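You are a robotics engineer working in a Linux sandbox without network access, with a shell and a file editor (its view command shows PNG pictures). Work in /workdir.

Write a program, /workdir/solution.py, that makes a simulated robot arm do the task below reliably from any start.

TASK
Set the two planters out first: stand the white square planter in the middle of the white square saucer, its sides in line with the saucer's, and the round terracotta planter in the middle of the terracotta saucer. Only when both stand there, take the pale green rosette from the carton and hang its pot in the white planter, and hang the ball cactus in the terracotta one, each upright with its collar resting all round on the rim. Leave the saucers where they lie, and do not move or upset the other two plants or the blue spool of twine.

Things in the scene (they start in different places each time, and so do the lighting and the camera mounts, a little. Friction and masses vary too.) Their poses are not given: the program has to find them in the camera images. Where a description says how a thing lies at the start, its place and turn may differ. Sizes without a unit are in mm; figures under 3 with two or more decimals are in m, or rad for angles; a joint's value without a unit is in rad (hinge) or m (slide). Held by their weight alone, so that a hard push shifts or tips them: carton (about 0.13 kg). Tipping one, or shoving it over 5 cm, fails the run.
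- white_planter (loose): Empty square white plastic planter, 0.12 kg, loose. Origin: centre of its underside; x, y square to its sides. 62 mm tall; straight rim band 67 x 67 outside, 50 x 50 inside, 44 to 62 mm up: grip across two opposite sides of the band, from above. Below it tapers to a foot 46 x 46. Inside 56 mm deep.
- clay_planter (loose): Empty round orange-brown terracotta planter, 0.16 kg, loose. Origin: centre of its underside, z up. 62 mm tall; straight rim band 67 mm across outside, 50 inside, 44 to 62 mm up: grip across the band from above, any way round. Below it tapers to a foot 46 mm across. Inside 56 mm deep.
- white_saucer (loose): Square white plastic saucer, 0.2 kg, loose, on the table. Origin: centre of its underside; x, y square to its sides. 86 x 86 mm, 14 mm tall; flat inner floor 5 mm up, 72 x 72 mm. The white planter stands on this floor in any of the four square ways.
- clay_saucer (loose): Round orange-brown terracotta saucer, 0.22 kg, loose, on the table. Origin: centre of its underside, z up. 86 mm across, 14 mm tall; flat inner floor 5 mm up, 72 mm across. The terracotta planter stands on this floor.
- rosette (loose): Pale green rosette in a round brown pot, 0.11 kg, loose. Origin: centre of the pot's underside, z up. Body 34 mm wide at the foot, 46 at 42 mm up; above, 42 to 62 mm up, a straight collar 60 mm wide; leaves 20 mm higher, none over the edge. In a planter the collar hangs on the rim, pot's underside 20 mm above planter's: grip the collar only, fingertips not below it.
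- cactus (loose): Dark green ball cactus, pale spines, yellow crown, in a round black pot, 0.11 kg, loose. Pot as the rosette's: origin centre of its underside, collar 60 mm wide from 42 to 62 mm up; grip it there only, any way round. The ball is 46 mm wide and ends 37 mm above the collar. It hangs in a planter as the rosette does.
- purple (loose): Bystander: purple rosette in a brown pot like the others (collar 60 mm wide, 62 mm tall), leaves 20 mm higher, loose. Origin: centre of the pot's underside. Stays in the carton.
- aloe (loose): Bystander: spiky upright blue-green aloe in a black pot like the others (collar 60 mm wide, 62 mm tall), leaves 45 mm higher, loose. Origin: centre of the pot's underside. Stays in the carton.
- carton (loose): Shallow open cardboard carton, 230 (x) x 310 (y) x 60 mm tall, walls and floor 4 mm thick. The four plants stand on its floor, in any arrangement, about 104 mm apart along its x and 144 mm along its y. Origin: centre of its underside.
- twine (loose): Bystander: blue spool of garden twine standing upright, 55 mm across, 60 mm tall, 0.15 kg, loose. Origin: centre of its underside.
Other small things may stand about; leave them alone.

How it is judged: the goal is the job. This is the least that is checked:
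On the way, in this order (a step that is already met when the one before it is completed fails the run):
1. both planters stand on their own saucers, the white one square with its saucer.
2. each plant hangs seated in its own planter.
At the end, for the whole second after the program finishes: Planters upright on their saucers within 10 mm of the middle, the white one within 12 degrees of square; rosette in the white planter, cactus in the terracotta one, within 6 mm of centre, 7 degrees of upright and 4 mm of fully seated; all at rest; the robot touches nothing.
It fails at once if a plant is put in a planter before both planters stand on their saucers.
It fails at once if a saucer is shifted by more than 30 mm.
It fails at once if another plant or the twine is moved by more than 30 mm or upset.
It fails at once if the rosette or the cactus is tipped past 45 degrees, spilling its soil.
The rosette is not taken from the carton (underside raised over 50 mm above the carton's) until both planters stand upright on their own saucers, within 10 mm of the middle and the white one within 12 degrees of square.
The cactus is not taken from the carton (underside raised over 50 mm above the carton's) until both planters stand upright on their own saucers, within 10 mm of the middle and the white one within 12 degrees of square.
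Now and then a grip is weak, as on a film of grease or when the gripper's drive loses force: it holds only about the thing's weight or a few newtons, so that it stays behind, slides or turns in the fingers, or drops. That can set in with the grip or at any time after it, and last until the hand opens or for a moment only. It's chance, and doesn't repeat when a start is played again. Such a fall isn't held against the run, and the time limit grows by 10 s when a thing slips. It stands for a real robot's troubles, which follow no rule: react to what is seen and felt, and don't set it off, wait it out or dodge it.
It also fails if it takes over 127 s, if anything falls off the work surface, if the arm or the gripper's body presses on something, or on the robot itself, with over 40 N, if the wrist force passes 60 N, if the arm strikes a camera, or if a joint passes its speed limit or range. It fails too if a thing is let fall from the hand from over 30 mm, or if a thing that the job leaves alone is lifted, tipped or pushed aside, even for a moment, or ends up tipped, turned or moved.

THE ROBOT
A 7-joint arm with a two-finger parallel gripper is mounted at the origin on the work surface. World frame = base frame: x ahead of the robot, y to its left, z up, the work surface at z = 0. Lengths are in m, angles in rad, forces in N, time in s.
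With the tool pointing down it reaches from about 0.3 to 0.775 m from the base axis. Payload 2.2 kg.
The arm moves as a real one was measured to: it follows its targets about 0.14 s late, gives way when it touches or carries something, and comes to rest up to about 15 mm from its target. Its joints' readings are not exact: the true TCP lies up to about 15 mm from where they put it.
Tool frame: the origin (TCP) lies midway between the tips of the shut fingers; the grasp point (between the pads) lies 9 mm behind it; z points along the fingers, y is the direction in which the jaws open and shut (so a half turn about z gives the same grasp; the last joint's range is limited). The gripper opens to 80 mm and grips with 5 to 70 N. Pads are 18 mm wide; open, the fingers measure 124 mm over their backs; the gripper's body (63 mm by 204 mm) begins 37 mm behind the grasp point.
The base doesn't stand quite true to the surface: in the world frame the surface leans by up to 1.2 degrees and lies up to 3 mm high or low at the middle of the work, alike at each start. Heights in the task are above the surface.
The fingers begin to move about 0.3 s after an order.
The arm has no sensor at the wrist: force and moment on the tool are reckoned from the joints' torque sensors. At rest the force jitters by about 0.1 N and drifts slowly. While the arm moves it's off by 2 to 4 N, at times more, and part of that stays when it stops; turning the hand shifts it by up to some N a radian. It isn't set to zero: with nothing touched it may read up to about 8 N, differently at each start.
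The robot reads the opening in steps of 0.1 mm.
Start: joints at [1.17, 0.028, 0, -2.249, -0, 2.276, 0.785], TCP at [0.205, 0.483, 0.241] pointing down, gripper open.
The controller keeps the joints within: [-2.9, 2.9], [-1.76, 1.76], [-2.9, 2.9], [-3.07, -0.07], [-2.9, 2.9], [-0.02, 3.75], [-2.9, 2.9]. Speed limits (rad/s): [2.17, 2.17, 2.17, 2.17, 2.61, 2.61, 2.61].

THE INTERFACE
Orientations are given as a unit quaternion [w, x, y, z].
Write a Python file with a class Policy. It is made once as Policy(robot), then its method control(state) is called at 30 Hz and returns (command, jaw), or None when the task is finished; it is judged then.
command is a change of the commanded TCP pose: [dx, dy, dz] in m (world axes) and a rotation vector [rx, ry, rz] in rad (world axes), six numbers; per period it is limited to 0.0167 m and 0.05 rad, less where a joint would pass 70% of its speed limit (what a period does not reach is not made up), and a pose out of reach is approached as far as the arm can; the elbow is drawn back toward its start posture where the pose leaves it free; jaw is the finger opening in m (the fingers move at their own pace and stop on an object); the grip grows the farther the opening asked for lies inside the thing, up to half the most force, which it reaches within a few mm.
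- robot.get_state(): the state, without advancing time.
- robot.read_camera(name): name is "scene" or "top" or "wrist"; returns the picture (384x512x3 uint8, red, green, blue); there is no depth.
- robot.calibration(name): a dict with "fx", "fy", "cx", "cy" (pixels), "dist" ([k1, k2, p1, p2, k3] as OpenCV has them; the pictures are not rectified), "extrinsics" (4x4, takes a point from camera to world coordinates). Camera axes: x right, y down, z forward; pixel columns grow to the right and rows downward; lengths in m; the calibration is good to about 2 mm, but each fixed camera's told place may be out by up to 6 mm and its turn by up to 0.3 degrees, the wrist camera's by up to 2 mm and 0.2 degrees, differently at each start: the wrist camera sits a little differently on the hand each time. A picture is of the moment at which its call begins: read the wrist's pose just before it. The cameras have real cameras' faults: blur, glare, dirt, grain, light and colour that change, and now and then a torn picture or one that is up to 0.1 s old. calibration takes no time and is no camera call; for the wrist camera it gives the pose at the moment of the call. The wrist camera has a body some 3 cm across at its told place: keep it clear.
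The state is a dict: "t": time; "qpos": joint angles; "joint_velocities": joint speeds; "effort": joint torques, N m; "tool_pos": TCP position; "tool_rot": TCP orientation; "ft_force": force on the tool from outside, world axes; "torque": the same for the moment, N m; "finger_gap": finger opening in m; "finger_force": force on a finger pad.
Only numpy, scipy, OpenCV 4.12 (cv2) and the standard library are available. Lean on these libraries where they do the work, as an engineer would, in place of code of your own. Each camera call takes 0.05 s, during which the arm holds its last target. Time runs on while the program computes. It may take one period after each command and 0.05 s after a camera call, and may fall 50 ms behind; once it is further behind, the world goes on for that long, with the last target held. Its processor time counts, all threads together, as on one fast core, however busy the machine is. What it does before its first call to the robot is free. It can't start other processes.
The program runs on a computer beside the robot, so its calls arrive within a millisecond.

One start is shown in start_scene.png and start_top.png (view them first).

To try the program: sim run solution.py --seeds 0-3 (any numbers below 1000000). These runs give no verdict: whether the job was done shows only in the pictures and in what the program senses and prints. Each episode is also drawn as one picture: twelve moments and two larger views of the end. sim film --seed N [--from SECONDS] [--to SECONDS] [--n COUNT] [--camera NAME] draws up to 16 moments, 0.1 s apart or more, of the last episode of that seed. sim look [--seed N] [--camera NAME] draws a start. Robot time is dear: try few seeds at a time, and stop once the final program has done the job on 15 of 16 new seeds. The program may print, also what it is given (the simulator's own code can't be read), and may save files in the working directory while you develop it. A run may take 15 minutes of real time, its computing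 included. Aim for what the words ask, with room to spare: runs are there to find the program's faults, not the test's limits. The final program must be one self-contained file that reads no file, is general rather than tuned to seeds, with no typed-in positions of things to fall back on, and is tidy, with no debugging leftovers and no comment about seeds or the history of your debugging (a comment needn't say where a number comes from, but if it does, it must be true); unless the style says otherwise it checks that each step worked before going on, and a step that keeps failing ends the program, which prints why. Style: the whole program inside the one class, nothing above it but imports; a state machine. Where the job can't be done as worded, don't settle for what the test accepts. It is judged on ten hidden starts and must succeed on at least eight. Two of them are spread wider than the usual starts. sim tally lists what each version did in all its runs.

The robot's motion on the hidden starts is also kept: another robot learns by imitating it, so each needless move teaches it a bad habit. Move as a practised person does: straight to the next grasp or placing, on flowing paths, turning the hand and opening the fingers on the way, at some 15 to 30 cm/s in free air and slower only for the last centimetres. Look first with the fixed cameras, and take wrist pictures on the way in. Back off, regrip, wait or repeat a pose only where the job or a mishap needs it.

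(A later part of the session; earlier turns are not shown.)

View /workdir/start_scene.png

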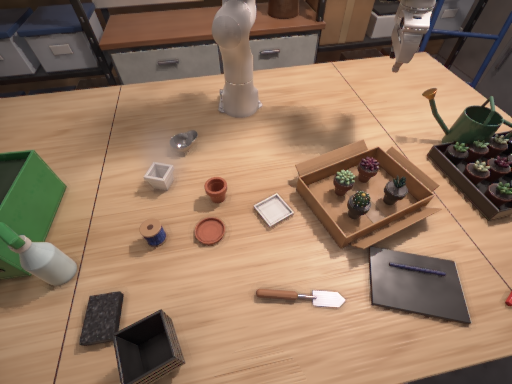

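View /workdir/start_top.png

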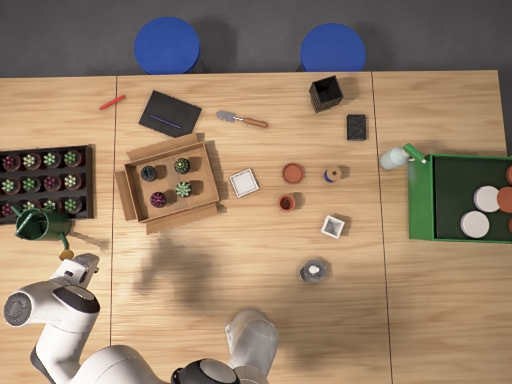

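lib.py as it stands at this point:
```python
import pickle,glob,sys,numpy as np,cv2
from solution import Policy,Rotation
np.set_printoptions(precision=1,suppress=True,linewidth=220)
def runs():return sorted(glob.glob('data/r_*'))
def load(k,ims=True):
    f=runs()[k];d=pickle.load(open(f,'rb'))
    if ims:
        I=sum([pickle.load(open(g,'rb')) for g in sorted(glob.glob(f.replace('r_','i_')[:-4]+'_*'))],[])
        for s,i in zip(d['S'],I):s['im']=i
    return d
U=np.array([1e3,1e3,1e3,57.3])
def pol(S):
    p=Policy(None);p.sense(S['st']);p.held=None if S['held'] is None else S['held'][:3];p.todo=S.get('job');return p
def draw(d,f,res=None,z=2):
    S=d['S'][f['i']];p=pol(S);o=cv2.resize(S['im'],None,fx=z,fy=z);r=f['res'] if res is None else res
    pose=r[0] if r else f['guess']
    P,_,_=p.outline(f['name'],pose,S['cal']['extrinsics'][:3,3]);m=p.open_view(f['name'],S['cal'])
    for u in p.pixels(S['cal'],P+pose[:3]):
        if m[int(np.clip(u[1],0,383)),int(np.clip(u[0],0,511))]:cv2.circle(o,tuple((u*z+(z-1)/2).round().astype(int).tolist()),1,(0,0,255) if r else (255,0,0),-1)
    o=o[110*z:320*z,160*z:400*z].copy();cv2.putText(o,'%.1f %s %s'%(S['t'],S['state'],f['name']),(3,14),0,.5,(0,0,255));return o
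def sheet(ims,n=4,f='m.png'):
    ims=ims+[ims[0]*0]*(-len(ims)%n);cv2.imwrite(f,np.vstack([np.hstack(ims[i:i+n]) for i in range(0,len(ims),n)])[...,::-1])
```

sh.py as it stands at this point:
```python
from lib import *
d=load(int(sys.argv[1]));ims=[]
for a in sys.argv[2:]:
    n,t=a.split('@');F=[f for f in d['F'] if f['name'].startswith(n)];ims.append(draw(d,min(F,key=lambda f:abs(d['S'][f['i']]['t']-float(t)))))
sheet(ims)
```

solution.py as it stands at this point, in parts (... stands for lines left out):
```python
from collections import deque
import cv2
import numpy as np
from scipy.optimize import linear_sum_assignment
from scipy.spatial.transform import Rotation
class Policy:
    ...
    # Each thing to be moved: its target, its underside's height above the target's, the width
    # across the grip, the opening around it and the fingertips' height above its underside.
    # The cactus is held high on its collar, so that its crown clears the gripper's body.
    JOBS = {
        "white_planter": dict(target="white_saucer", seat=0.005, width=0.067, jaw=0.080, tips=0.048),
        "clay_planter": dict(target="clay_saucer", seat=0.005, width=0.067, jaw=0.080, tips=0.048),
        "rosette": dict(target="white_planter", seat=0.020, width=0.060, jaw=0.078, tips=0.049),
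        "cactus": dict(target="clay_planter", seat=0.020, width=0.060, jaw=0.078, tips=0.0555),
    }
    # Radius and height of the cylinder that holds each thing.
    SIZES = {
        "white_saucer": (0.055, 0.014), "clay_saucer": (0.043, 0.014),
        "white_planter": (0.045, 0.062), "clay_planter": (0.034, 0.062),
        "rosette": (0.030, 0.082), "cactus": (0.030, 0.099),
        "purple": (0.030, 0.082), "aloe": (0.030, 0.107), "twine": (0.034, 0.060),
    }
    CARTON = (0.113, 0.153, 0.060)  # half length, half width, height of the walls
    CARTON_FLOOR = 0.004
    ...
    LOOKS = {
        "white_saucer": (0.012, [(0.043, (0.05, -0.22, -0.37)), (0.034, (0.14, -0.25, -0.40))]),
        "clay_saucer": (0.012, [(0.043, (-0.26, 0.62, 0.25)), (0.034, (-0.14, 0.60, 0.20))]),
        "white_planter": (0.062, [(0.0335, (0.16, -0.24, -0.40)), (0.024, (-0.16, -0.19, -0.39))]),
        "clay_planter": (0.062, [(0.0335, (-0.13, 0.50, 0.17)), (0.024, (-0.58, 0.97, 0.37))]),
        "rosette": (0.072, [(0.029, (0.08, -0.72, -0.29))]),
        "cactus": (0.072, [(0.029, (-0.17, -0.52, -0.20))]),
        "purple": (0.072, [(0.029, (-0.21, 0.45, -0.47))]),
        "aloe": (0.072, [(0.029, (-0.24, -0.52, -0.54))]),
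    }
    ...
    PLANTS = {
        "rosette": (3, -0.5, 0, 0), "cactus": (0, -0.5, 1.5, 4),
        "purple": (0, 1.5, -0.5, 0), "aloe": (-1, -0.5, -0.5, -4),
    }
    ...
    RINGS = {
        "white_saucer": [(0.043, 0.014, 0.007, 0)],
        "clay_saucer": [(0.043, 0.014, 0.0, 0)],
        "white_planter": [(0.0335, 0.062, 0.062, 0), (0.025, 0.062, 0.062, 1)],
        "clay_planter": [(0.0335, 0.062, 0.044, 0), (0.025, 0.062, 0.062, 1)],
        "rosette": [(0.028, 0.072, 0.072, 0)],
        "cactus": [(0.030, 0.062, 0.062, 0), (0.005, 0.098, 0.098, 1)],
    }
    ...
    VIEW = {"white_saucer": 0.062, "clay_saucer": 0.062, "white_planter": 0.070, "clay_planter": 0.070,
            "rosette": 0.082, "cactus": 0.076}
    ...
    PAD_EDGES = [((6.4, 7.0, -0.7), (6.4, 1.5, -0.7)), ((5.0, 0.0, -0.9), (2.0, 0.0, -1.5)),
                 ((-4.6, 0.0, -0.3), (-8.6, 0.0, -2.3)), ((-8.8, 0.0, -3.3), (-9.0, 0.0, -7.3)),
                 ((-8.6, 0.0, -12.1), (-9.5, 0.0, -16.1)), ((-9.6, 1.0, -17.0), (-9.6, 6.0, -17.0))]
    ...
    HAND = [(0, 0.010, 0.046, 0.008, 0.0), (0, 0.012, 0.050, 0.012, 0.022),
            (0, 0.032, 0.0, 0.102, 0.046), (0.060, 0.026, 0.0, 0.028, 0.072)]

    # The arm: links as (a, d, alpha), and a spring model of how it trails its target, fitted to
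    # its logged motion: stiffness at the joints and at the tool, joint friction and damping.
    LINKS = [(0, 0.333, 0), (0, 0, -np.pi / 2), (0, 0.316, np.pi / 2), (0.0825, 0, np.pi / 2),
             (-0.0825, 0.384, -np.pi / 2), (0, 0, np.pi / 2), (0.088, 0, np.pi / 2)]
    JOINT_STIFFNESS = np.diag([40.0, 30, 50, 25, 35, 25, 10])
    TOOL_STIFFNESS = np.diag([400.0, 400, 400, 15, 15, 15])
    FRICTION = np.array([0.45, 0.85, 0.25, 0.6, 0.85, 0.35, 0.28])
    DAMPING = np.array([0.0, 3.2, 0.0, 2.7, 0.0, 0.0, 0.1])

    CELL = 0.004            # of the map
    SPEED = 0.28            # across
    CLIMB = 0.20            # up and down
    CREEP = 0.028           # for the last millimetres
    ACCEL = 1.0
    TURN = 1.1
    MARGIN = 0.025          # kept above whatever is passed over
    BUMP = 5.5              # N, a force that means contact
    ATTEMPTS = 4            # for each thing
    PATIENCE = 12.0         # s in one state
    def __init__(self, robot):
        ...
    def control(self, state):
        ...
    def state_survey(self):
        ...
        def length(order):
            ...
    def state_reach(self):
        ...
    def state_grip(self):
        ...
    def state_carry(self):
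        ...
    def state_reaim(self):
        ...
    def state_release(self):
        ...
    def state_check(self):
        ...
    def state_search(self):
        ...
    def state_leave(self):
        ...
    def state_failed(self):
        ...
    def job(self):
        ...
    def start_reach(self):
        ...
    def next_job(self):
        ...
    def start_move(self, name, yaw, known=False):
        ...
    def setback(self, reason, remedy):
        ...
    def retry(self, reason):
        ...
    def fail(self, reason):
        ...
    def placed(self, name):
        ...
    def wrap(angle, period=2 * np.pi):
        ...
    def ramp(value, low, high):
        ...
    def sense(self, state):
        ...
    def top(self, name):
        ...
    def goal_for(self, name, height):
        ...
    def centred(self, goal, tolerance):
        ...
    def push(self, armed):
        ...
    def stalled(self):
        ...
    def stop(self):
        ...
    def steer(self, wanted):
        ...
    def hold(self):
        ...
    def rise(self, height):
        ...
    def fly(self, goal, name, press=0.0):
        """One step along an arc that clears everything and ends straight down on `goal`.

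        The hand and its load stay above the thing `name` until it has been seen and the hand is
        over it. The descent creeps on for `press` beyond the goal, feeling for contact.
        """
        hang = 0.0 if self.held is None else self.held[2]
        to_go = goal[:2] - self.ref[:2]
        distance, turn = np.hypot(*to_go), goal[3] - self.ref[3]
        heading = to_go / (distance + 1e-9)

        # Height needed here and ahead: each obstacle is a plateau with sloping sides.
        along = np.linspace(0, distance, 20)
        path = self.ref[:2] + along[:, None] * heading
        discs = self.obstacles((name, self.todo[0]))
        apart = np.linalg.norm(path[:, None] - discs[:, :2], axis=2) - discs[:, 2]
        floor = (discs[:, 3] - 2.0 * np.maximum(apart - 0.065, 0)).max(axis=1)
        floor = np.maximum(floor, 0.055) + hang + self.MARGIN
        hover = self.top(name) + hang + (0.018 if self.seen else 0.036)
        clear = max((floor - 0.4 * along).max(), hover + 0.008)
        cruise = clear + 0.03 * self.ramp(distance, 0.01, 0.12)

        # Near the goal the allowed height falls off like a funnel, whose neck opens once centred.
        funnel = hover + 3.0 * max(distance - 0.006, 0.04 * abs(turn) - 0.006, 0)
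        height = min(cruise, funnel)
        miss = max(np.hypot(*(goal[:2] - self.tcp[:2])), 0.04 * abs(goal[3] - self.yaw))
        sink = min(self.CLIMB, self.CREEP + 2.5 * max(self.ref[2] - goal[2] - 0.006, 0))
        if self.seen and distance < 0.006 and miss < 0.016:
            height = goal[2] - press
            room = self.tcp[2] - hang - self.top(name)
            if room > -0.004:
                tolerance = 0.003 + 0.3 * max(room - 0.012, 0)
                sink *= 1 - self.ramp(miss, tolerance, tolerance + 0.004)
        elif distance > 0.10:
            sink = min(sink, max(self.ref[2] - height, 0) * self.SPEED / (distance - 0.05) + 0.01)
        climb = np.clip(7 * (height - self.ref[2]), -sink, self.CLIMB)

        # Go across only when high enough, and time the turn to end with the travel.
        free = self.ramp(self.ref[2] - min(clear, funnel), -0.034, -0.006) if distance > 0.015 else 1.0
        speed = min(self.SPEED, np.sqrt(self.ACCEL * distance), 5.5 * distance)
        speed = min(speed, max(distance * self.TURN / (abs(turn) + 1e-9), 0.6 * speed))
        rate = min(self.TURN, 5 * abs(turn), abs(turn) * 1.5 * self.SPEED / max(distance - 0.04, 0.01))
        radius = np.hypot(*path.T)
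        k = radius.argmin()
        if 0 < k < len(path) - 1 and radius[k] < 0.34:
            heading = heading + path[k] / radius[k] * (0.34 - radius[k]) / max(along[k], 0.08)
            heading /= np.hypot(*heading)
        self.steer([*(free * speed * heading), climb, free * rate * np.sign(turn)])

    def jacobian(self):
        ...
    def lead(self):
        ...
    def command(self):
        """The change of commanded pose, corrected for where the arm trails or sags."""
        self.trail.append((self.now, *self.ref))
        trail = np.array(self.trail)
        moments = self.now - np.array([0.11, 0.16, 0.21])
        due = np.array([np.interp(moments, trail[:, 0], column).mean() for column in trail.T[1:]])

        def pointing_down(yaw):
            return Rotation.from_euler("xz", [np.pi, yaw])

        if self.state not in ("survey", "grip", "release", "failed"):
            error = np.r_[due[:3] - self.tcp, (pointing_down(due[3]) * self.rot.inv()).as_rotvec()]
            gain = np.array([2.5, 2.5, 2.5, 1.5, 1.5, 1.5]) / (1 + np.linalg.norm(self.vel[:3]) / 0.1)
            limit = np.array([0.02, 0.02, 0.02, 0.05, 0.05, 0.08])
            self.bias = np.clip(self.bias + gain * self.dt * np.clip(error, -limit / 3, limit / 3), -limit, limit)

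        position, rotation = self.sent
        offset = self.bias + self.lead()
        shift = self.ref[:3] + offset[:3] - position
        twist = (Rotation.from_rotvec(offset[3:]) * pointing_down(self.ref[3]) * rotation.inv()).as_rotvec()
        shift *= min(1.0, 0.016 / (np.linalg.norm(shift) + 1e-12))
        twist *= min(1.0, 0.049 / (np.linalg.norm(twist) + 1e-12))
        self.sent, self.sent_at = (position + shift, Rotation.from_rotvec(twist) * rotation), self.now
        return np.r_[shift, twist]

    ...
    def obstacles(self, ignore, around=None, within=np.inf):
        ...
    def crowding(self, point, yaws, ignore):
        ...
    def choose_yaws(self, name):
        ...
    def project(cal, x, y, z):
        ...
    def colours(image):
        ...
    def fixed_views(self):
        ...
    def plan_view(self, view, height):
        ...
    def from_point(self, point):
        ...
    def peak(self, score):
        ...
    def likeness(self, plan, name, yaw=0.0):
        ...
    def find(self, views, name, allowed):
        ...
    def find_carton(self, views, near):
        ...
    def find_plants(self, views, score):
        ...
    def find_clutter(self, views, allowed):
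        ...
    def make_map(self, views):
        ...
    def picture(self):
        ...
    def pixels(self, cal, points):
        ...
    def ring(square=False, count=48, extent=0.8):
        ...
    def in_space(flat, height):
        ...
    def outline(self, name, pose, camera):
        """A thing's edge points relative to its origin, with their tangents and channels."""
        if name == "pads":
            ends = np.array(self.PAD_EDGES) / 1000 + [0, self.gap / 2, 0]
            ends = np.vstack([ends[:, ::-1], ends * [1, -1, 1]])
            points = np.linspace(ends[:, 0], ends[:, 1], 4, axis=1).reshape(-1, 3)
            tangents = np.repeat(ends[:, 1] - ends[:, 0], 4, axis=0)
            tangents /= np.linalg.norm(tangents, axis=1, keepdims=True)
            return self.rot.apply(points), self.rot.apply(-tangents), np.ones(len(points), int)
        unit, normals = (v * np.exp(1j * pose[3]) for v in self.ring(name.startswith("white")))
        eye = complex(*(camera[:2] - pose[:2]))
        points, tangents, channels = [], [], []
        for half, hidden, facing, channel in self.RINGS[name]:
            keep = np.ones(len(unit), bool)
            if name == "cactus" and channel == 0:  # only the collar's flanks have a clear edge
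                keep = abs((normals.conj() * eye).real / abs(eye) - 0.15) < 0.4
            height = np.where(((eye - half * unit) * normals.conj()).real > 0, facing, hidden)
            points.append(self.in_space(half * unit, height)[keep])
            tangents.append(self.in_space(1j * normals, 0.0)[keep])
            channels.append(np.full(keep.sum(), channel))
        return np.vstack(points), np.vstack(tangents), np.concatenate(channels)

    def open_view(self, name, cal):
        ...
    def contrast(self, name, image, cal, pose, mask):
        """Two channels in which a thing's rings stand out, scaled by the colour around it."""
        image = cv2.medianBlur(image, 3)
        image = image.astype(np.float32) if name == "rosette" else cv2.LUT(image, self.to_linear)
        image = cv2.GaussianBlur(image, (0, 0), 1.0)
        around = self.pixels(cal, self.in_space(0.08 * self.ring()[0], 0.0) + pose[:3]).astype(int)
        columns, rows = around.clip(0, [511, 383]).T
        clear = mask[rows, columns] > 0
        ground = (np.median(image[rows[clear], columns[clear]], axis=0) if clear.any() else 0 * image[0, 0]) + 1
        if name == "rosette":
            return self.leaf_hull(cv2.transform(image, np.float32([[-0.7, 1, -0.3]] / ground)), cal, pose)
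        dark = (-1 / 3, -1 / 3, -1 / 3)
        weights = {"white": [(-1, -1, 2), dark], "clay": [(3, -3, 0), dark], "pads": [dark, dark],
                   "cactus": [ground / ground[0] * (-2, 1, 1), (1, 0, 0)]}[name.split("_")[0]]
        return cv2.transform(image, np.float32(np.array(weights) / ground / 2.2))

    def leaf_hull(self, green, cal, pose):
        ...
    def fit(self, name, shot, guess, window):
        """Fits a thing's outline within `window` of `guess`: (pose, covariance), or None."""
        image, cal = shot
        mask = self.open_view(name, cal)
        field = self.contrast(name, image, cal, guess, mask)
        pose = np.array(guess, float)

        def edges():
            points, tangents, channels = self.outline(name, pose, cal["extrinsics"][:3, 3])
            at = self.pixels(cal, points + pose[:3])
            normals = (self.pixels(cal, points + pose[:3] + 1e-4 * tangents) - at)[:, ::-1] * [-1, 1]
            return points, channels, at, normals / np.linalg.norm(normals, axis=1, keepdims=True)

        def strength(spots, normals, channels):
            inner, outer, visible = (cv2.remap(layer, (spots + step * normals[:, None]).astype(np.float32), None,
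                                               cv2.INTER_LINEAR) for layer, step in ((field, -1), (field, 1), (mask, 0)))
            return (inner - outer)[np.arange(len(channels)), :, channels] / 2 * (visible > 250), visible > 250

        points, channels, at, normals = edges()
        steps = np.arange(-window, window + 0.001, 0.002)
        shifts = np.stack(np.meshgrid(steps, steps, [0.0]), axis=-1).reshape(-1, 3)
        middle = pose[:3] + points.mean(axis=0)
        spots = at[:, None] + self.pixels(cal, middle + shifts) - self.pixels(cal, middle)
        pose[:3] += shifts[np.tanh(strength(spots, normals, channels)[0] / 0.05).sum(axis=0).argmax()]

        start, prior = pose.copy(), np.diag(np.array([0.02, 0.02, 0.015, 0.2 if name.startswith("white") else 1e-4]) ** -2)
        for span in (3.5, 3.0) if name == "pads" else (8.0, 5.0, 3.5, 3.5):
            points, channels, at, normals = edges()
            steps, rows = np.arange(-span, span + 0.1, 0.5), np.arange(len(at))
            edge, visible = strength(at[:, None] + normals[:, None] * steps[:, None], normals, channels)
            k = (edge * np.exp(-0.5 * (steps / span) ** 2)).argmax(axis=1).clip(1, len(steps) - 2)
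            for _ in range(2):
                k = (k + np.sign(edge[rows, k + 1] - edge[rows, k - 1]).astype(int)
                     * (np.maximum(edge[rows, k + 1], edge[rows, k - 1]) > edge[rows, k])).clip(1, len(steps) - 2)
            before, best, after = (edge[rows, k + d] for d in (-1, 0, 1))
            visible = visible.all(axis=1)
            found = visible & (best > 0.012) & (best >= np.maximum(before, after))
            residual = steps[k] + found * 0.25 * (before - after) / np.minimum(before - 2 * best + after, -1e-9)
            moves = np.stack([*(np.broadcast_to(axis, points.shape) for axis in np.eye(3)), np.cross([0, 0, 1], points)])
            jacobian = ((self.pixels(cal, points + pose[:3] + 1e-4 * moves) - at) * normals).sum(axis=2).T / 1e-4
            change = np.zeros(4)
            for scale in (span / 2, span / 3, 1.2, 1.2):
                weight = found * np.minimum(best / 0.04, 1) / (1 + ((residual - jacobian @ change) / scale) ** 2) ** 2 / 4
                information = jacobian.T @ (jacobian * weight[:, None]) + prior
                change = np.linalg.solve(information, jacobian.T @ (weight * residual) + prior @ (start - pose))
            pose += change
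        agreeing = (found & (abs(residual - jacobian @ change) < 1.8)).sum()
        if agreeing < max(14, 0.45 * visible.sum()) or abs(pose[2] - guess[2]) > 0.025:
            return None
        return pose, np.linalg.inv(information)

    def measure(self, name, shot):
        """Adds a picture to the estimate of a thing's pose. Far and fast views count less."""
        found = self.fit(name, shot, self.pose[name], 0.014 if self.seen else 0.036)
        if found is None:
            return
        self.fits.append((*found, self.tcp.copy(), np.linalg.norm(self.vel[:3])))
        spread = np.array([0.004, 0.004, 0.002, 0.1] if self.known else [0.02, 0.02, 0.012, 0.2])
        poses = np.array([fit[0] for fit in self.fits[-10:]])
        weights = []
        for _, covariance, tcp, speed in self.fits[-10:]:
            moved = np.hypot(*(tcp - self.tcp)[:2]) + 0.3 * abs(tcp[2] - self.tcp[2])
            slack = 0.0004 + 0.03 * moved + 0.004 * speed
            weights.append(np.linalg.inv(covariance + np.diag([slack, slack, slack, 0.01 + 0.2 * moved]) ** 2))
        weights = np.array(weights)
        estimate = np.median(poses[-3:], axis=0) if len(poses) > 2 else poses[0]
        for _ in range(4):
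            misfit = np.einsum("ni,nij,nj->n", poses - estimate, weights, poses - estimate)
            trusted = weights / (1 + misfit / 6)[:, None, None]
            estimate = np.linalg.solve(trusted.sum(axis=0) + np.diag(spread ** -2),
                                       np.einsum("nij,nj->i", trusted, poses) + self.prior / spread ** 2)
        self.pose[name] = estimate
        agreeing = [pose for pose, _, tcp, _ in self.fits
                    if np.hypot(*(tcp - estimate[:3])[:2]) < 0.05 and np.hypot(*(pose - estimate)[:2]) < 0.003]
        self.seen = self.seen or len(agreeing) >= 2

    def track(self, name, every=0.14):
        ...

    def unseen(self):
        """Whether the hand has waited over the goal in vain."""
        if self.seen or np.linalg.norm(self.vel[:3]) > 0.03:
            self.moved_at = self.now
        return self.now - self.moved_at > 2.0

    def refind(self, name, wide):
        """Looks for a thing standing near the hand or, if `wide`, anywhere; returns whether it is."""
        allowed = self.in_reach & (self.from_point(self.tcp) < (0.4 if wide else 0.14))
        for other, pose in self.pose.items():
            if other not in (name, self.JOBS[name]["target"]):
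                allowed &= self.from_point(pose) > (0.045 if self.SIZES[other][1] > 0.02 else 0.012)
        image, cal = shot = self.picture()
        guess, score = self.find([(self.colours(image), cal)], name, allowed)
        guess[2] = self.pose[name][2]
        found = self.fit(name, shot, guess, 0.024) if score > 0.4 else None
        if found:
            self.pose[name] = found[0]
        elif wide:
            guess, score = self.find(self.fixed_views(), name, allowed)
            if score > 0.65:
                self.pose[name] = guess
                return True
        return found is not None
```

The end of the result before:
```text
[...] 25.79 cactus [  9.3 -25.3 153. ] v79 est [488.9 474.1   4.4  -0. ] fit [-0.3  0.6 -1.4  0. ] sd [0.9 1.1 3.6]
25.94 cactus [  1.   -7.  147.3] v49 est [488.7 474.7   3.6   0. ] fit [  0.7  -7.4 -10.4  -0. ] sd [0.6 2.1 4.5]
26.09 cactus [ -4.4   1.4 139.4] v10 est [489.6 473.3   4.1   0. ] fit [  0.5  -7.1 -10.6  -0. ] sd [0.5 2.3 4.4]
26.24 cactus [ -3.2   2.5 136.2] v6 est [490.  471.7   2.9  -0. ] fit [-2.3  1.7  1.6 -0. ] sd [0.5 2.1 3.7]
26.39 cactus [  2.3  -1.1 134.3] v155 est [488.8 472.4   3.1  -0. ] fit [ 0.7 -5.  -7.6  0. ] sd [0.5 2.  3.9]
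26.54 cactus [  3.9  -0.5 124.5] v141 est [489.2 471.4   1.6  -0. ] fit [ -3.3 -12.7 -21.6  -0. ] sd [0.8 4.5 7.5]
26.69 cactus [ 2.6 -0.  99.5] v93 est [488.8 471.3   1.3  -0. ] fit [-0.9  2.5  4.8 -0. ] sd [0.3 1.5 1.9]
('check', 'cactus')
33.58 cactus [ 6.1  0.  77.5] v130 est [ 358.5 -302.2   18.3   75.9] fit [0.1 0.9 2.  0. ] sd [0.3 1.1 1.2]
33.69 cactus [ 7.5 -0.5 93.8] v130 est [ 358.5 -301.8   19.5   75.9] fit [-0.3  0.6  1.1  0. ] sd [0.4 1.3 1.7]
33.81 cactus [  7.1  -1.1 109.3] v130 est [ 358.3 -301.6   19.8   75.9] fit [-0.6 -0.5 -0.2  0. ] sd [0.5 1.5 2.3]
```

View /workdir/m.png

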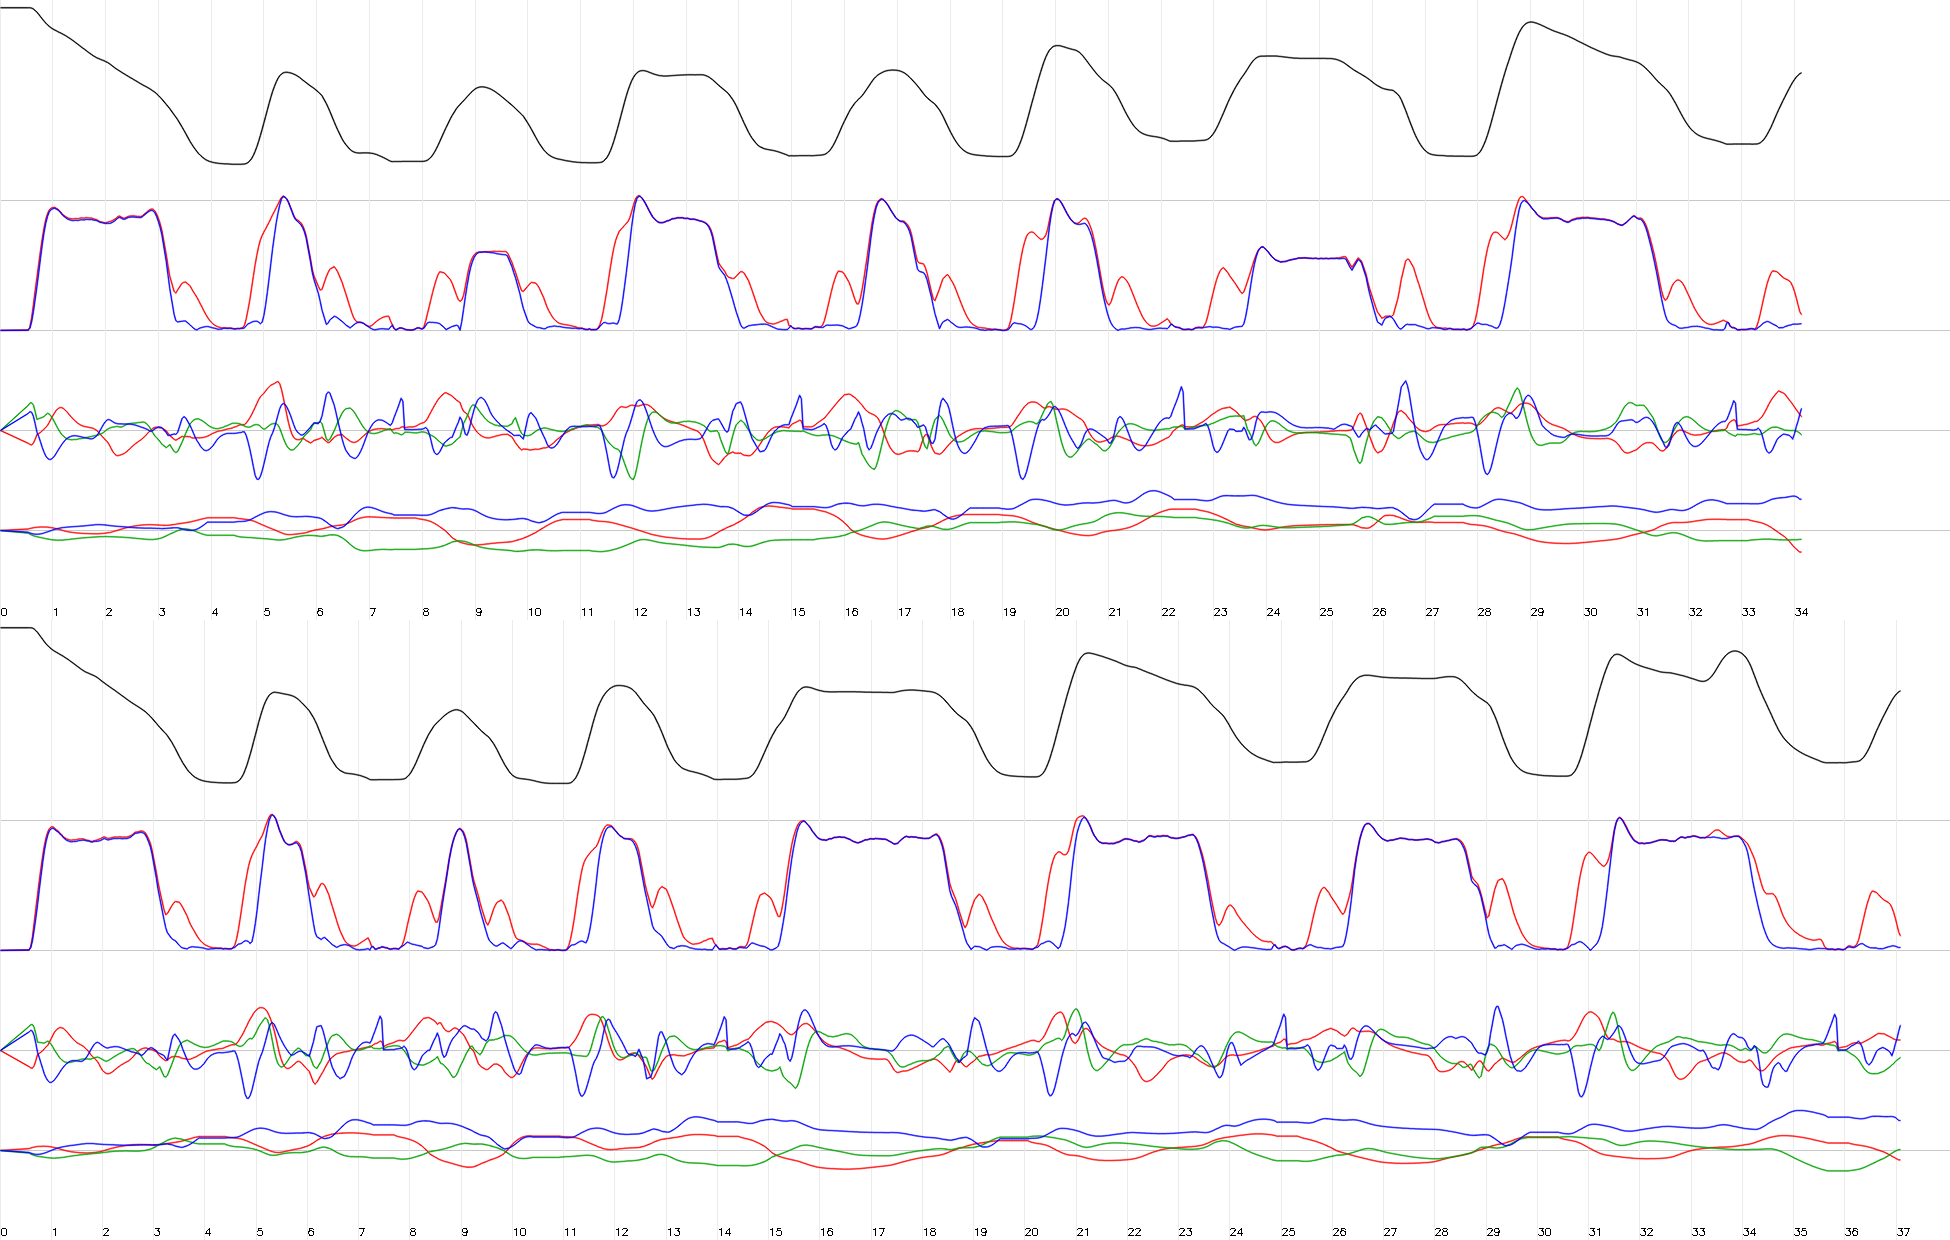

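```bash
cd /workdir; cat > dyn4.py <<'E'
from lib import *
from scipy.optimize import least_squares
np.set_printoptions(precision=2)
DD=[]
for k in map(int,sys.argv[1:]):
    L=load(k,False)['L'][1:-1];t=np.array([l['st']['t'] for l in L]);p=np.array([l['st']['tool_pos'] for l in L]);r=np.array([l['ref'] for l in L]);b=np.array([l['bias'] for l in L])
    Rm=Rotation.from_quat([l['st']['tool_rot'] for l in L],scalar_first=True)
    dt=np.clip(np.diff(t,prepend=t[0]-1/30),1/30,.09);v=np.diff(r,axis=0,prepend=r[:1])/dt[:,None]
    ok=np.array([l['state'] in('reach','check','carry') and not(l['state']=='carry' and l['rest'] is not None and l['ref'][2]<.075) for l in L])
    for i,l in enumerate(L):
        if l['state']=='release':v[i]=0
    J=[];lead=[];P=Policy(None)
    for l,vv,d in zip(L,v,dt):P.sense(l['st']);P.vel=vv;P.dt=d;J.append(P.jacobian());lead.append(P.lead())
    J=np.array(J);qd=np.einsum('nij,nj->ni',np.linalg.pinv(J),np.c_[v[:,:3],0*v[:,:2],v[:,3]])
    DD.append((t,dt,p,r,b,np.array(lead),J,qd,ok,Rm,v))
def lagged(t,x,lag,sp):
    f=x.reshape(len(t),-1);return np.array([np.mean([np.interp(t-lag+s,t,c) for s in(-sp,0,sp)],0) for c in f.T]).T.reshape(x.shape)
def res(z,show=False):
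    kx,kr,w=np.exp(z[:3]);Kq=np.exp(z[3:10]);AA=[];EE=[];WW=[]
    for n,(t,dt,p,r,b,lead,J,qd,ok,Rm,v) in enumerate(DD):
        G=J@np.linalg.inv(np.diag(Kq)+np.einsum('nij,i,nik->njk',J,np.array([kx]*3+[kr]*3),J));s=np.zeros_like(qd)
        for i in range(1,len(t)):s[i]=np.sign(qd[i])+(s[i-1]-np.sign(qd[i]))*np.exp(-abs(qd[i])*dt[i]/w)
        rl=lagged(t,r,z[10],z[11]);rot=(Rotation.from_euler('xz',np.c_[np.full(len(t),np.pi),rl[:,3]])*Rm.inv()).as_rotvec()
        need=np.c_[rl[:,:3]-p,rot]+lagged(t,b+lead,z[10],z[11]);C=np.zeros(G.shape[:2]+(7*len(DD),));C[...,7*n:7*n+7]=G
        A=lagged(t,np.concatenate([G*qd[:,None],G*s[:,None],C],2),z[10],z[11]);W=np.array([1,1,.6,.15,.15,.1])*(1/(1+np.hypot(*rl[:,:0].T) if 0 else 1/(1+np.hypot(*v[:,:2].T)/.1)))[:,None]**1 if 0 else np.array([1,1,.6,.15,.15,.1])/(1+np.hypot(*v[:,:2].T)/.15)[:,None]
        AA.append((A*W[...,None])[ok].reshape(-1,A.shape[2]));EE.append((need*W)[ok].ravel());WW.append(((need-lagged(t,lead,z[10],z[11]))*W)[ok].ravel())
    A=np.vstack(AA);E=np.hstack(EE);x=np.linalg.lstsq(A,E,rcond=None)[0];r=E-A@x
    if show:
        W=np.hstack(WW);x0=np.linalg.lstsq(A[:,14:],W,rcond=None)[0]
        print('now',(W-A[:,14:]@x0).reshape(-1,6).std(0)*1e3,'fit',r.reshape(-1,6).std(0)*1e3,'D',x[:7],'F',x[7:14],'const',x[14:].reshape(-1,7).mean(0))
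    return np.r_[r*1e3,(z-z0)[:10]*8,(z[10]-.16)*3000]
z0=np.r_[np.log([400,15,.003,40,30,50,25,35,25,10]),.16,.05];res(z0,1)
z=least_squares(res,z0,diff_step=1e-3,max_nfev=12).x;np.set_printoptions(precision=4);print(np.exp(z[:10]),z[10:]);np.set_printoptions(precision=2);res(z,1)
E
python3 dyn4.py -3 -2 -1; python3 sh.py -3 cac@25.8 cac@25.94 cac@26.1 cac@26.24 cac@26.54 cac@26.7 cac@33.6 ros@17.7 ros@18 clay_s@6.4 white_s@14.2 clay_p@8.5
```

View /workdir/m.png

```text
now [2.06 1.67 1.52 0.67 0.72 0.55] fit [1.27 1.49 1.25 0.65 0.71 0.46] D [-2.93  5.64  9.59  2.47  2.15  0.28  0.23] F [-0.08  0.75 -0.5   1.1   1.14  0.64  0.39] const [-0.25 -1.43 -0.07  0.92  0.06  0.2   0.22]
[341.5223   9.65     0.0028  16.2826  58.9152 101.7244  16.0221  40.6546  43.7587   8.5047] [0.1622 0.0486]
now [2.05 1.66 1.44 0.66 0.72 0.54] fit [1.22 1.47 1.21 0.6  0.54 0.45] D [-1.8   7.05 22.5   1.85  1.93  0.41  0.11] F [-0.01  1.09 -1.16  0.86  1.23  0.81  0.31] const [-0.19 -1.53  0.31  0.77 -0.03  0.1   0.16]
```

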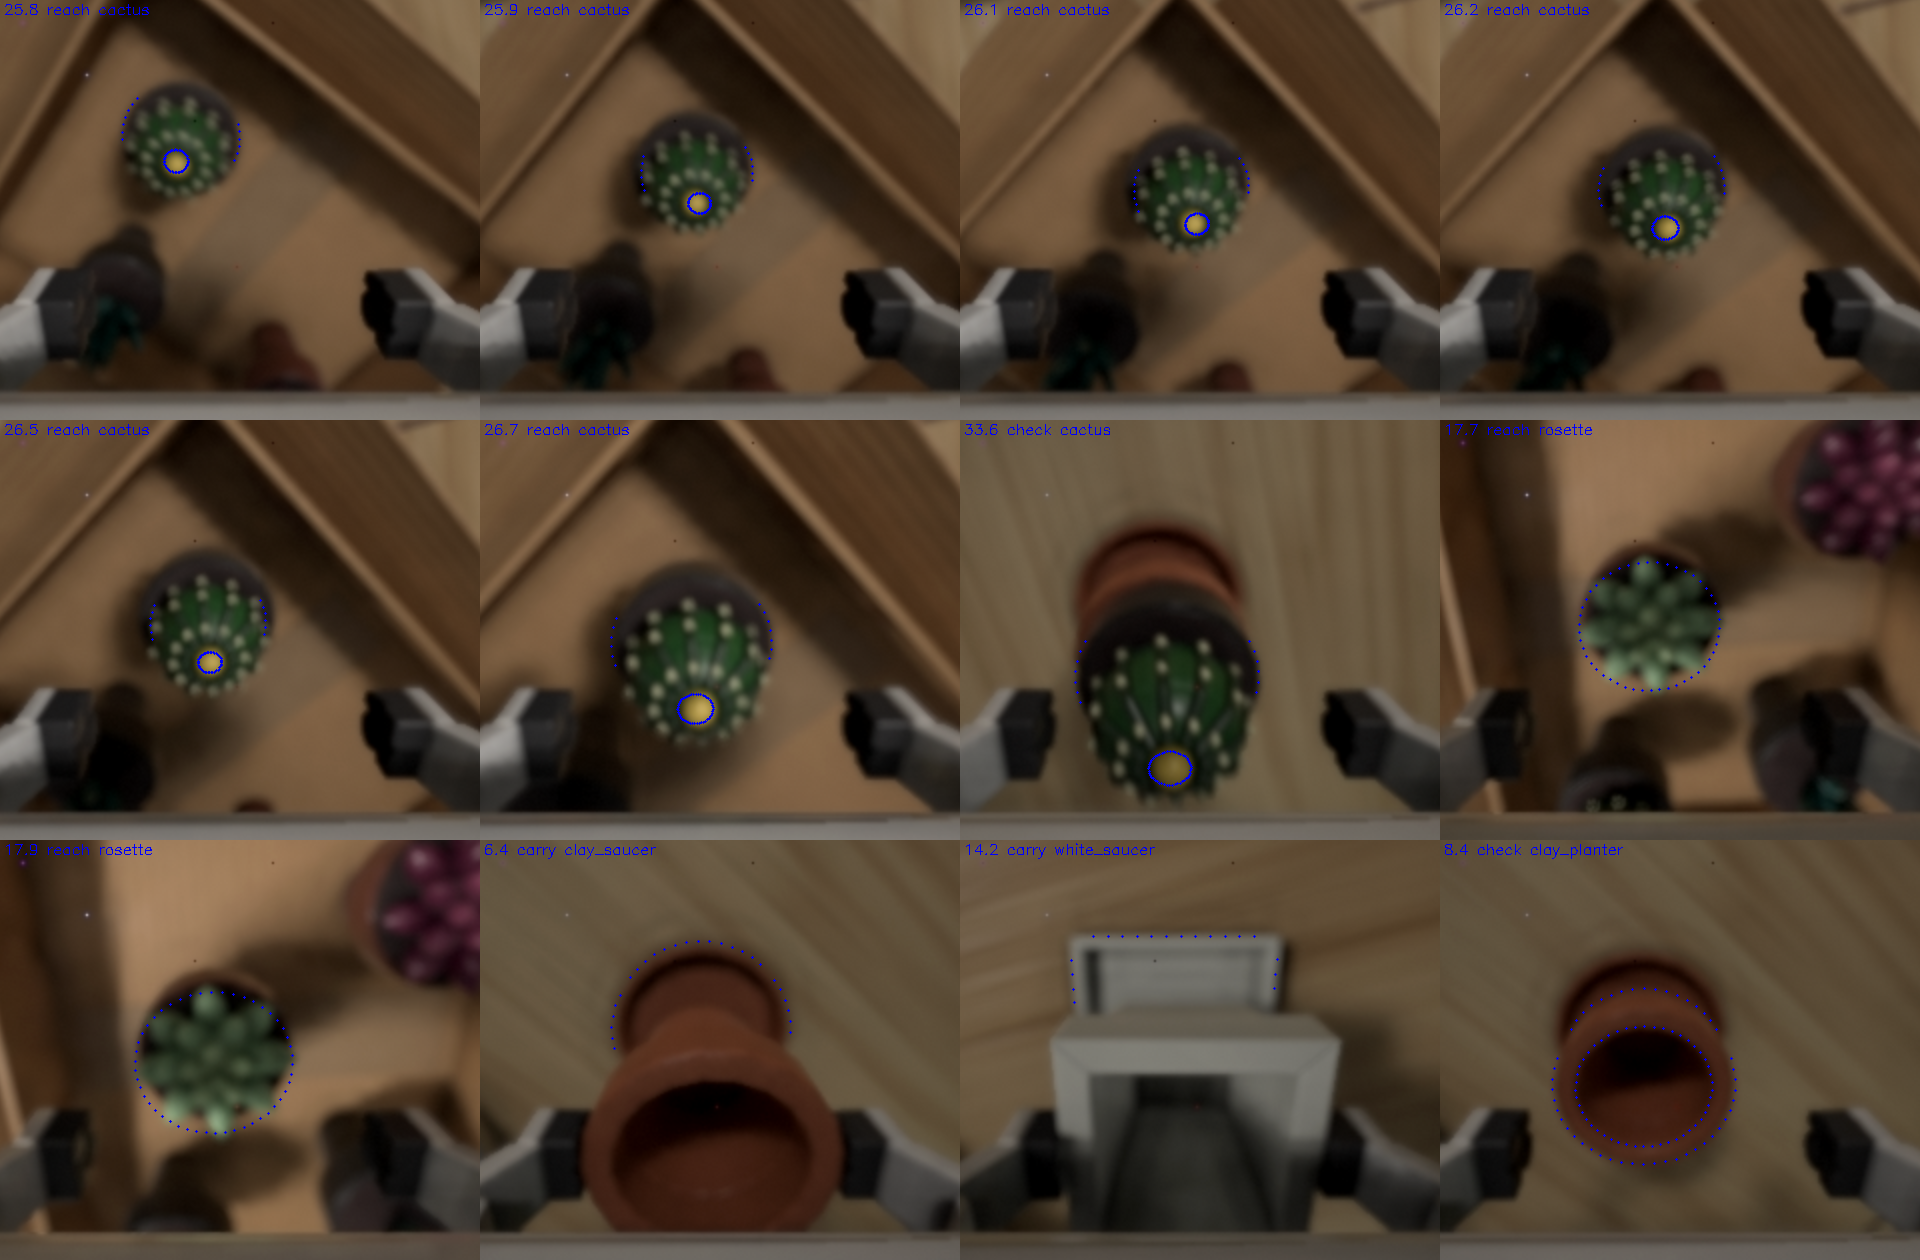

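```bash
cd /workdir; cat > ed.py <<'E'
s=open('solution.py').read()
def between(a,b,new):
    global s
    i=s.index(a);j=s.index(b,i);s=s[:i]+new+s[j:]
def rep(a,b):
    global s
    assert a in s,a
    s=s.replace(a,b)
def save():open('solution.py','w').write(s)
E
python3 - <<'E'
exec(open('ed.py').read())
rep("[ground / ground[0] * (-2, 1, 1), (1, 0, 0)]","[ground / ground[0] * (-1.5, 0, 1.5), (1, 0, 0)]")
rep("abs(eye) - 0.15) < 0.4","abs(eye) - 0.1) < 0.4")
rep("tips=0.0555","tips=0.0545")
rep("[0.45, 0.85, 0.25, 0.6, 0.85, 0.35, 0.28]","[0.35, 0.75, 0.1, 1.0, 1.0, 0.55, 0.33]")
rep("[0.0, 3.2, 0.0, 2.7, 0.0, 0.0, 0.1]","[0.0, 5.2, 0.0, 2.5, 1.0, 0.3, 0.2]")
rep('''if self.state not in ("survey", "grip", "release", "failed"):''','''if self.state not in ("survey", "release", "failed") and not (self.state == "grip" and self.squeeze > 1):''')
rep('''        height = min(cruise, funnel)
''','''        height = min(max(cruise, min(self.ref[2], floor.max() + cruise - clear)), funnel)
''')
between("        agreeing = (found &","    def measure",'''        agreeing = found & (abs(residual - jacobian @ change) < 1.8)
        support = min(agreeing[channels == c].sum() / max(visible[channels == c].sum(), 6) for c in set(channels))
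        if agreeing.sum() < 14 or support < 0.35 or abs(pose[2] - guess[2]) > 0.025:
            return None
        return pose, np.linalg.inv(information), agreeing.sum() / len(agreeing)

''')
rep('''"""Fits a thing's outline within `window` of `guess`: (pose, covariance), or None."""''','''"""Fits a thing's outline within `window` of `guess`.

        Returns its pose, the covariance and the share of the outline that was found, or None.
        """''')
rep("self.fits.append((*found, self.tcp","self.fits.append((*found[:2], self.tcp")
i=s.index("    def refind");s=s[:i]+'''    def refind(self, name, wide):
        """Looks for a thing standing near the hand or, if `wide`, anywhere; returns whether it is."""
        target = self.JOBS[name]["target"]
        image, cal = shot = self.picture()
        allowed = self.in_reach & (self.from_point(self.tcp) < (0.4 if wide else 0.14))
        for other, pose in self.pose.items():
            if other not in (name, target):
                allowed &= self.from_point(pose) > (0.045 if self.SIZES[other][1] > 0.02 else 0.012)

        # From above a bare saucer looks much like its planter: rule out the line of sight to it.
        saucer = self.fit(target, shot, self.pose[target], 0.024) if target not in self.JOBS else None
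        if saucer and saucer[2] > 0.8:
            eye = cal["extrinsics"][:3, 3]
            allowed &= self.from_point(eye + (saucer[0][:3] - eye) * (eye[2] - 0.062) / (eye[2] - 0.014)) > 0.035

        guesses, remaining = [], allowed
        for _ in range(2):
            guess, score = self.find([(self.colours(image), cal)], name, remaining)
            remaining = remaining & (self.from_point(guess) > 0.04)
            if score > 0.3:
                guesses.append(guess)
        guesses.append(self.pose[name])
        standing = []
        for guess in guesses:
            heights = [self.pose[name][2], self.pose[target][2] + self.JOBS[name]["seat"]]
            on_target = np.hypot(*(guess - self.pose[target])[:2]) < 0.035
            found = self.fit(name, shot, np.r_[guess[:2], heights[int(on_target)], guess[3]], 0.024)
            if found and found[2] > 0.6 and allowed.flat[self.from_point(found[0]).argmin()]:
                standing.append(found)
        if standing:
            self.pose[name] = max(standing, key=lambda found: found[2])[0]
        elif wide:
            guess, score = self.find(self.fixed_views(), name, allowed & (self.from_point(self.pose[target]) > 0.05))
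            if score > 0.65:
                self.pose[name] = guess
                return True
        return bool(standing)
'''
save()
E
cat > refit.py <<'E'
from lib import *
import collections
sup=collections.defaultdict(list)
for k in map(int,sys.argv[2:]):
  d=load(k)
  for f in d['F']:
    S=d['S'][f['i']]
    if f['name']=='pads' or S['state']=='search' or(S['state']=='carry' and 'saucer' not in f['name']):continue
    p=pol(S);r=p.fit(f['name'],(S['im'],S['cal']),f['guess'],f['window']);sup[f['name'],S['state']].append(r[2] if r else 0)
    if f['name']==sys.argv[1]:print(k,'%.2f'%S['t'],S['state'],'h%.0f'%((p.tcp[2]-f['guess'][2])*1e3),*((r[0][:3]*1e3,'%.2f'%r[2]) if r else ()))
np.set_printoptions(precision=2)
for k,v in sorted(sup.items()):print(k,len(v),np.percentile(v,[0,10,50,100]))
E
python3 refit.py cactus 0 -3 -2
cat > trf.py <<'E'
from lib import *
import time
for k,name in((0,'white_planter'),(0,'cactus'),(1,'clay_planter'),(1,'cactus'),(-1,'clay_planter')):
  d=load(k);n=0
  for S in [S for S in d['S'] if S['state']=='search' and S['job'][0]==name][:30:4]:
    p=pol(S);l=[l for l in d['L'] if l['st']['t']<S['t']][-1];p.pose={a:b.copy() for a,b in l['pose'].items()};p.picture=lambda:(S['im'],S['cal'])
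    t=time.time();print(k,name,'%.1f'%S['t'],p.refind(name,False),p.pose[name]*U,l['pose'][name]*U,'%.2f'%(time.time()-t))
E
python3 trf.py; python3 mock.py 0 1 2 3 4 5
```

```text
0 34.00 reach h145 [428.3 225.6   3.2] 0.64
0 34.15 reach h134 [428.5 225.5   3.8] 0.62
0 34.30 reach h132 [424.7 225.1   4.8] 0.52
0 34.45 reach h128 [428.3 225.8   2.9] 0.62
0 34.60 reach h117 [428.2 225.8   3. ] 0.62
0 34.75 reach h105 [428.  226.1   2.8] 0.67
0 34.90 reach h99 [427.9 225.9   2.5] 0.61
0 35.05 reach h97 [427.8 226.2   2.6] 0.74
0 35.20 reach h90 [427.6 225.8   2.5] 0.66
0 35.35 reach h78 [425.7 223.8   0.4] 0.68
0 35.50 reach h67
0 35.65 reach h60
0 37.92 reach h143 [429.  227.2   2.9] 0.62
0 38.07 reach h143 [429.  227.3   2.7] 0.63
0 38.22 reach h135 [428.9 227.2   2.8] 0.63
0 38.37 reach h117 [428.7 227.3   2.9] 0.62
0 38.52 reach h95 [428.2 227.1   2.5] 0.58
0 38.67 reach h77 [428.1 227.2   2.3] 0.63
0 38.82 reach h70 [427.6 226.9   3. ] 0.66
0 38.97 reach h68
0 39.12 reach h65
0 39.27 reach h61
0 45.03 check h80
0 45.15 check h78
-3 25.49 reach h166 [487.9 473.3   8.6] 0.59
-3 25.64 reach h157 [487.9 473.9   9.2] 0.57
-3 25.79 reach h153 [488.9 475.    3.8] 0.59
-3 25.94 reach h147 [489.4 467.3  -6.9] 0.55
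-3 26.09 reach h139 [490.2 466.   -7. ] 0.60
-3 26.24 reach h136 [487.7 473.7   4.8] 0.62
-3 26.39 reach h134 [489.5 467.3  -4.5] 0.56
-3 26.54 reach h124
-3 26.69 reach h100 [488.  473.9   6.3] 0.65
-3 33.58 check h78 [ 358.6 -301.    20.5] 0.74
-3 33.69 check h94 [ 358.2 -300.9   20.9] 0.69
-3 33.81 check h109 [ 357.9 -301.3   20.6] 0.66
-2 28.59 reach h166 [436.2 350.3   2.8] 0.61
-2 28.74 reach h157 [437.  350.1   4.4] 0.62
-2 28.89 reach h148 [436.8 350.3   4.2] 0.61
-2 29.07 reach h138 [437.  350.8   4.9] 0.61
-2 29.23 reach h116 [436.8 350.9   4.9] 0.59
-2 29.38 reach h89 [436.5 350.8   4.8] 0.60
-2 36.52 check h78 [ 504.1 -477.8   21.4] 0.62
-2 36.64 check h95 [ 504.1 -477.7   21.4] 0.58
-2 36.76 check h111 [ 504.4 -477.5   22. ] 0.58
('cactus', 'check') 8 [0.   0.   0.6  0.74]
('cactus', 'reach') 37 [0.   0.   0.61 0.74]
('clay_planter', 'check') 11 [0.   0.   0.64 0.95]
('clay_planter', 'reach') 22 [0.48 0.67 0.79 1.  ]
('clay_saucer', 'carry') 35 [0.   0.32 0.46 0.73]
('rosette', 'check') 12 [0.   0.31 0.91 1.  ]
('rosette', 'reach') 23 [0.46 0.6  0.96 1.  ]
('white_planter', 'check') 8 [0.53 0.55 0.79 1.  ]
('white_planter', 'reach') 36 [0.42 0.68 0.95 1.  ]
('white_saucer', 'carry') 30 [0.   0.29 0.38 0.65]
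0 white_planter 7.7 True [ 532.  -296.4   -2.6   22. ] [ 531.7 -295.    -1.6   20.9] 0.43
0 cactus 37.8 True [429.  227.3   2.7   0. ] [427.6 226.    3.4   0. ] 0.11
1 clay_planter 17.8 False [567.5  66.8   5.8 -43.5] [567.5  66.8   5.8 -43.5] 0.14
1 cactus 44.0 False [579.9  81.2  58.   71.2] [579.9  81.2  58.   71.2] 0.12
1 cactus 53.0 False [710.7 112.8   7.3   0. ] [710.7 112.8   7.3   0. ] 0.11
1 cactus 53.4 False [710.7 112.8   7.3   0. ] [710.7 112.8   7.3   0. ] 0.11
1 cactus 53.7 False [710.7 112.8   7.3   0. ] [710.7 112.8   7.3   0. ] 0.11
1 cactus 54.0 False [710.7 112.8   7.3   0. ] [710.7 112.8   7.3   0. ] 0.10
1 cactus 54.4 False [710.7 112.8   7.3   0. ] [710.7 112.8   7.3   0. ] 0.11
1 cactus 54.7 False [710.7 112.8   7.3   0. ] [710.7 112.8   7.3   0. ] 0.11
1 cactus 55.0 False [710.7 112.8   7.3   0. ] [710.7 112.8   7.3   0. ] 0.11
-1 clay_planter 12.3 True [627.3 -47.5  -1.6  -0. ] [625.3 -48.3  -0.8  -0. ] 0.14
-1 clay_planter 12.7 True [627.2 -47.3  -1.8  -0. ] [625.3 -48.3  -0.8  -0. ] 0.15
-1 clay_planter 13.0 True [627.9 -47.6  -1.2  -0. ] [625.3 -48.3  -0.8  -0. ] 0.15
-1 clay_planter 13.3 True [627.4 -47.5  -1.5  -0. ] [625.3 -48.3  -0.8  -0. ] 0.14
-1 clay_planter 13.7 True [627.3 -47.3  -1.6   0. ] [625.3 -48.3  -0.8  -0. ] 0.14
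-1 clay_planter 17.0 True [627.9 -49.8  -2.3   0. ] [590.4  51.  -10.9  -0. ] 0.14
-1 clay_planter 17.4 True [628.  -49.6  -2.   -0. ] [590.4  51.  -10.9  -0. ] 0.14
-1 clay_planter 17.7 True [628.  -49.6  -2.2  -0. ] [590.4  51.  -10.9  -0. ] 0.13
0 clear 33 ['reach 0.1 y43/43', 'reach 9.0 y34/34', 'reach 14.7 y4/4', 'reach 22.9 y28/28', 'done 33.1']
1 clear 22 ['reach 0.1 y22/45', 'reach 8.4 y45/45', 'reach 13.7 y57/57', 'reach 20.8 y21/15', 'done 28.8']
2 clear 25 ['reach 0.1 y0/-45', 'reach 8.2 y-45/-45', 'reach 13.7 y-51/-51', 'reach 22.0 y69/69', 'done 30.1']
3 clear 34 ['reach 0.1 y43/43', 'reach 7.9 y-22/-11', 'reach 15.2 y-59/-59', 'reach 22.3 y1/1', 'done 31.7']
4 clear 30 ['reach 0.1 y34/22', 'reach 7.9 y11/11', 'reach 14.1 y-31/-31', 'reach 25.1 y41/11', 'done 35.7']
5 clear 29 ['reach 0.1 y-17/-17', 'reach 8.2 y-79/-22', 'reach 14.6 y-65/-65', 'reach 21.9 y19/19', 'done 30.3']
```

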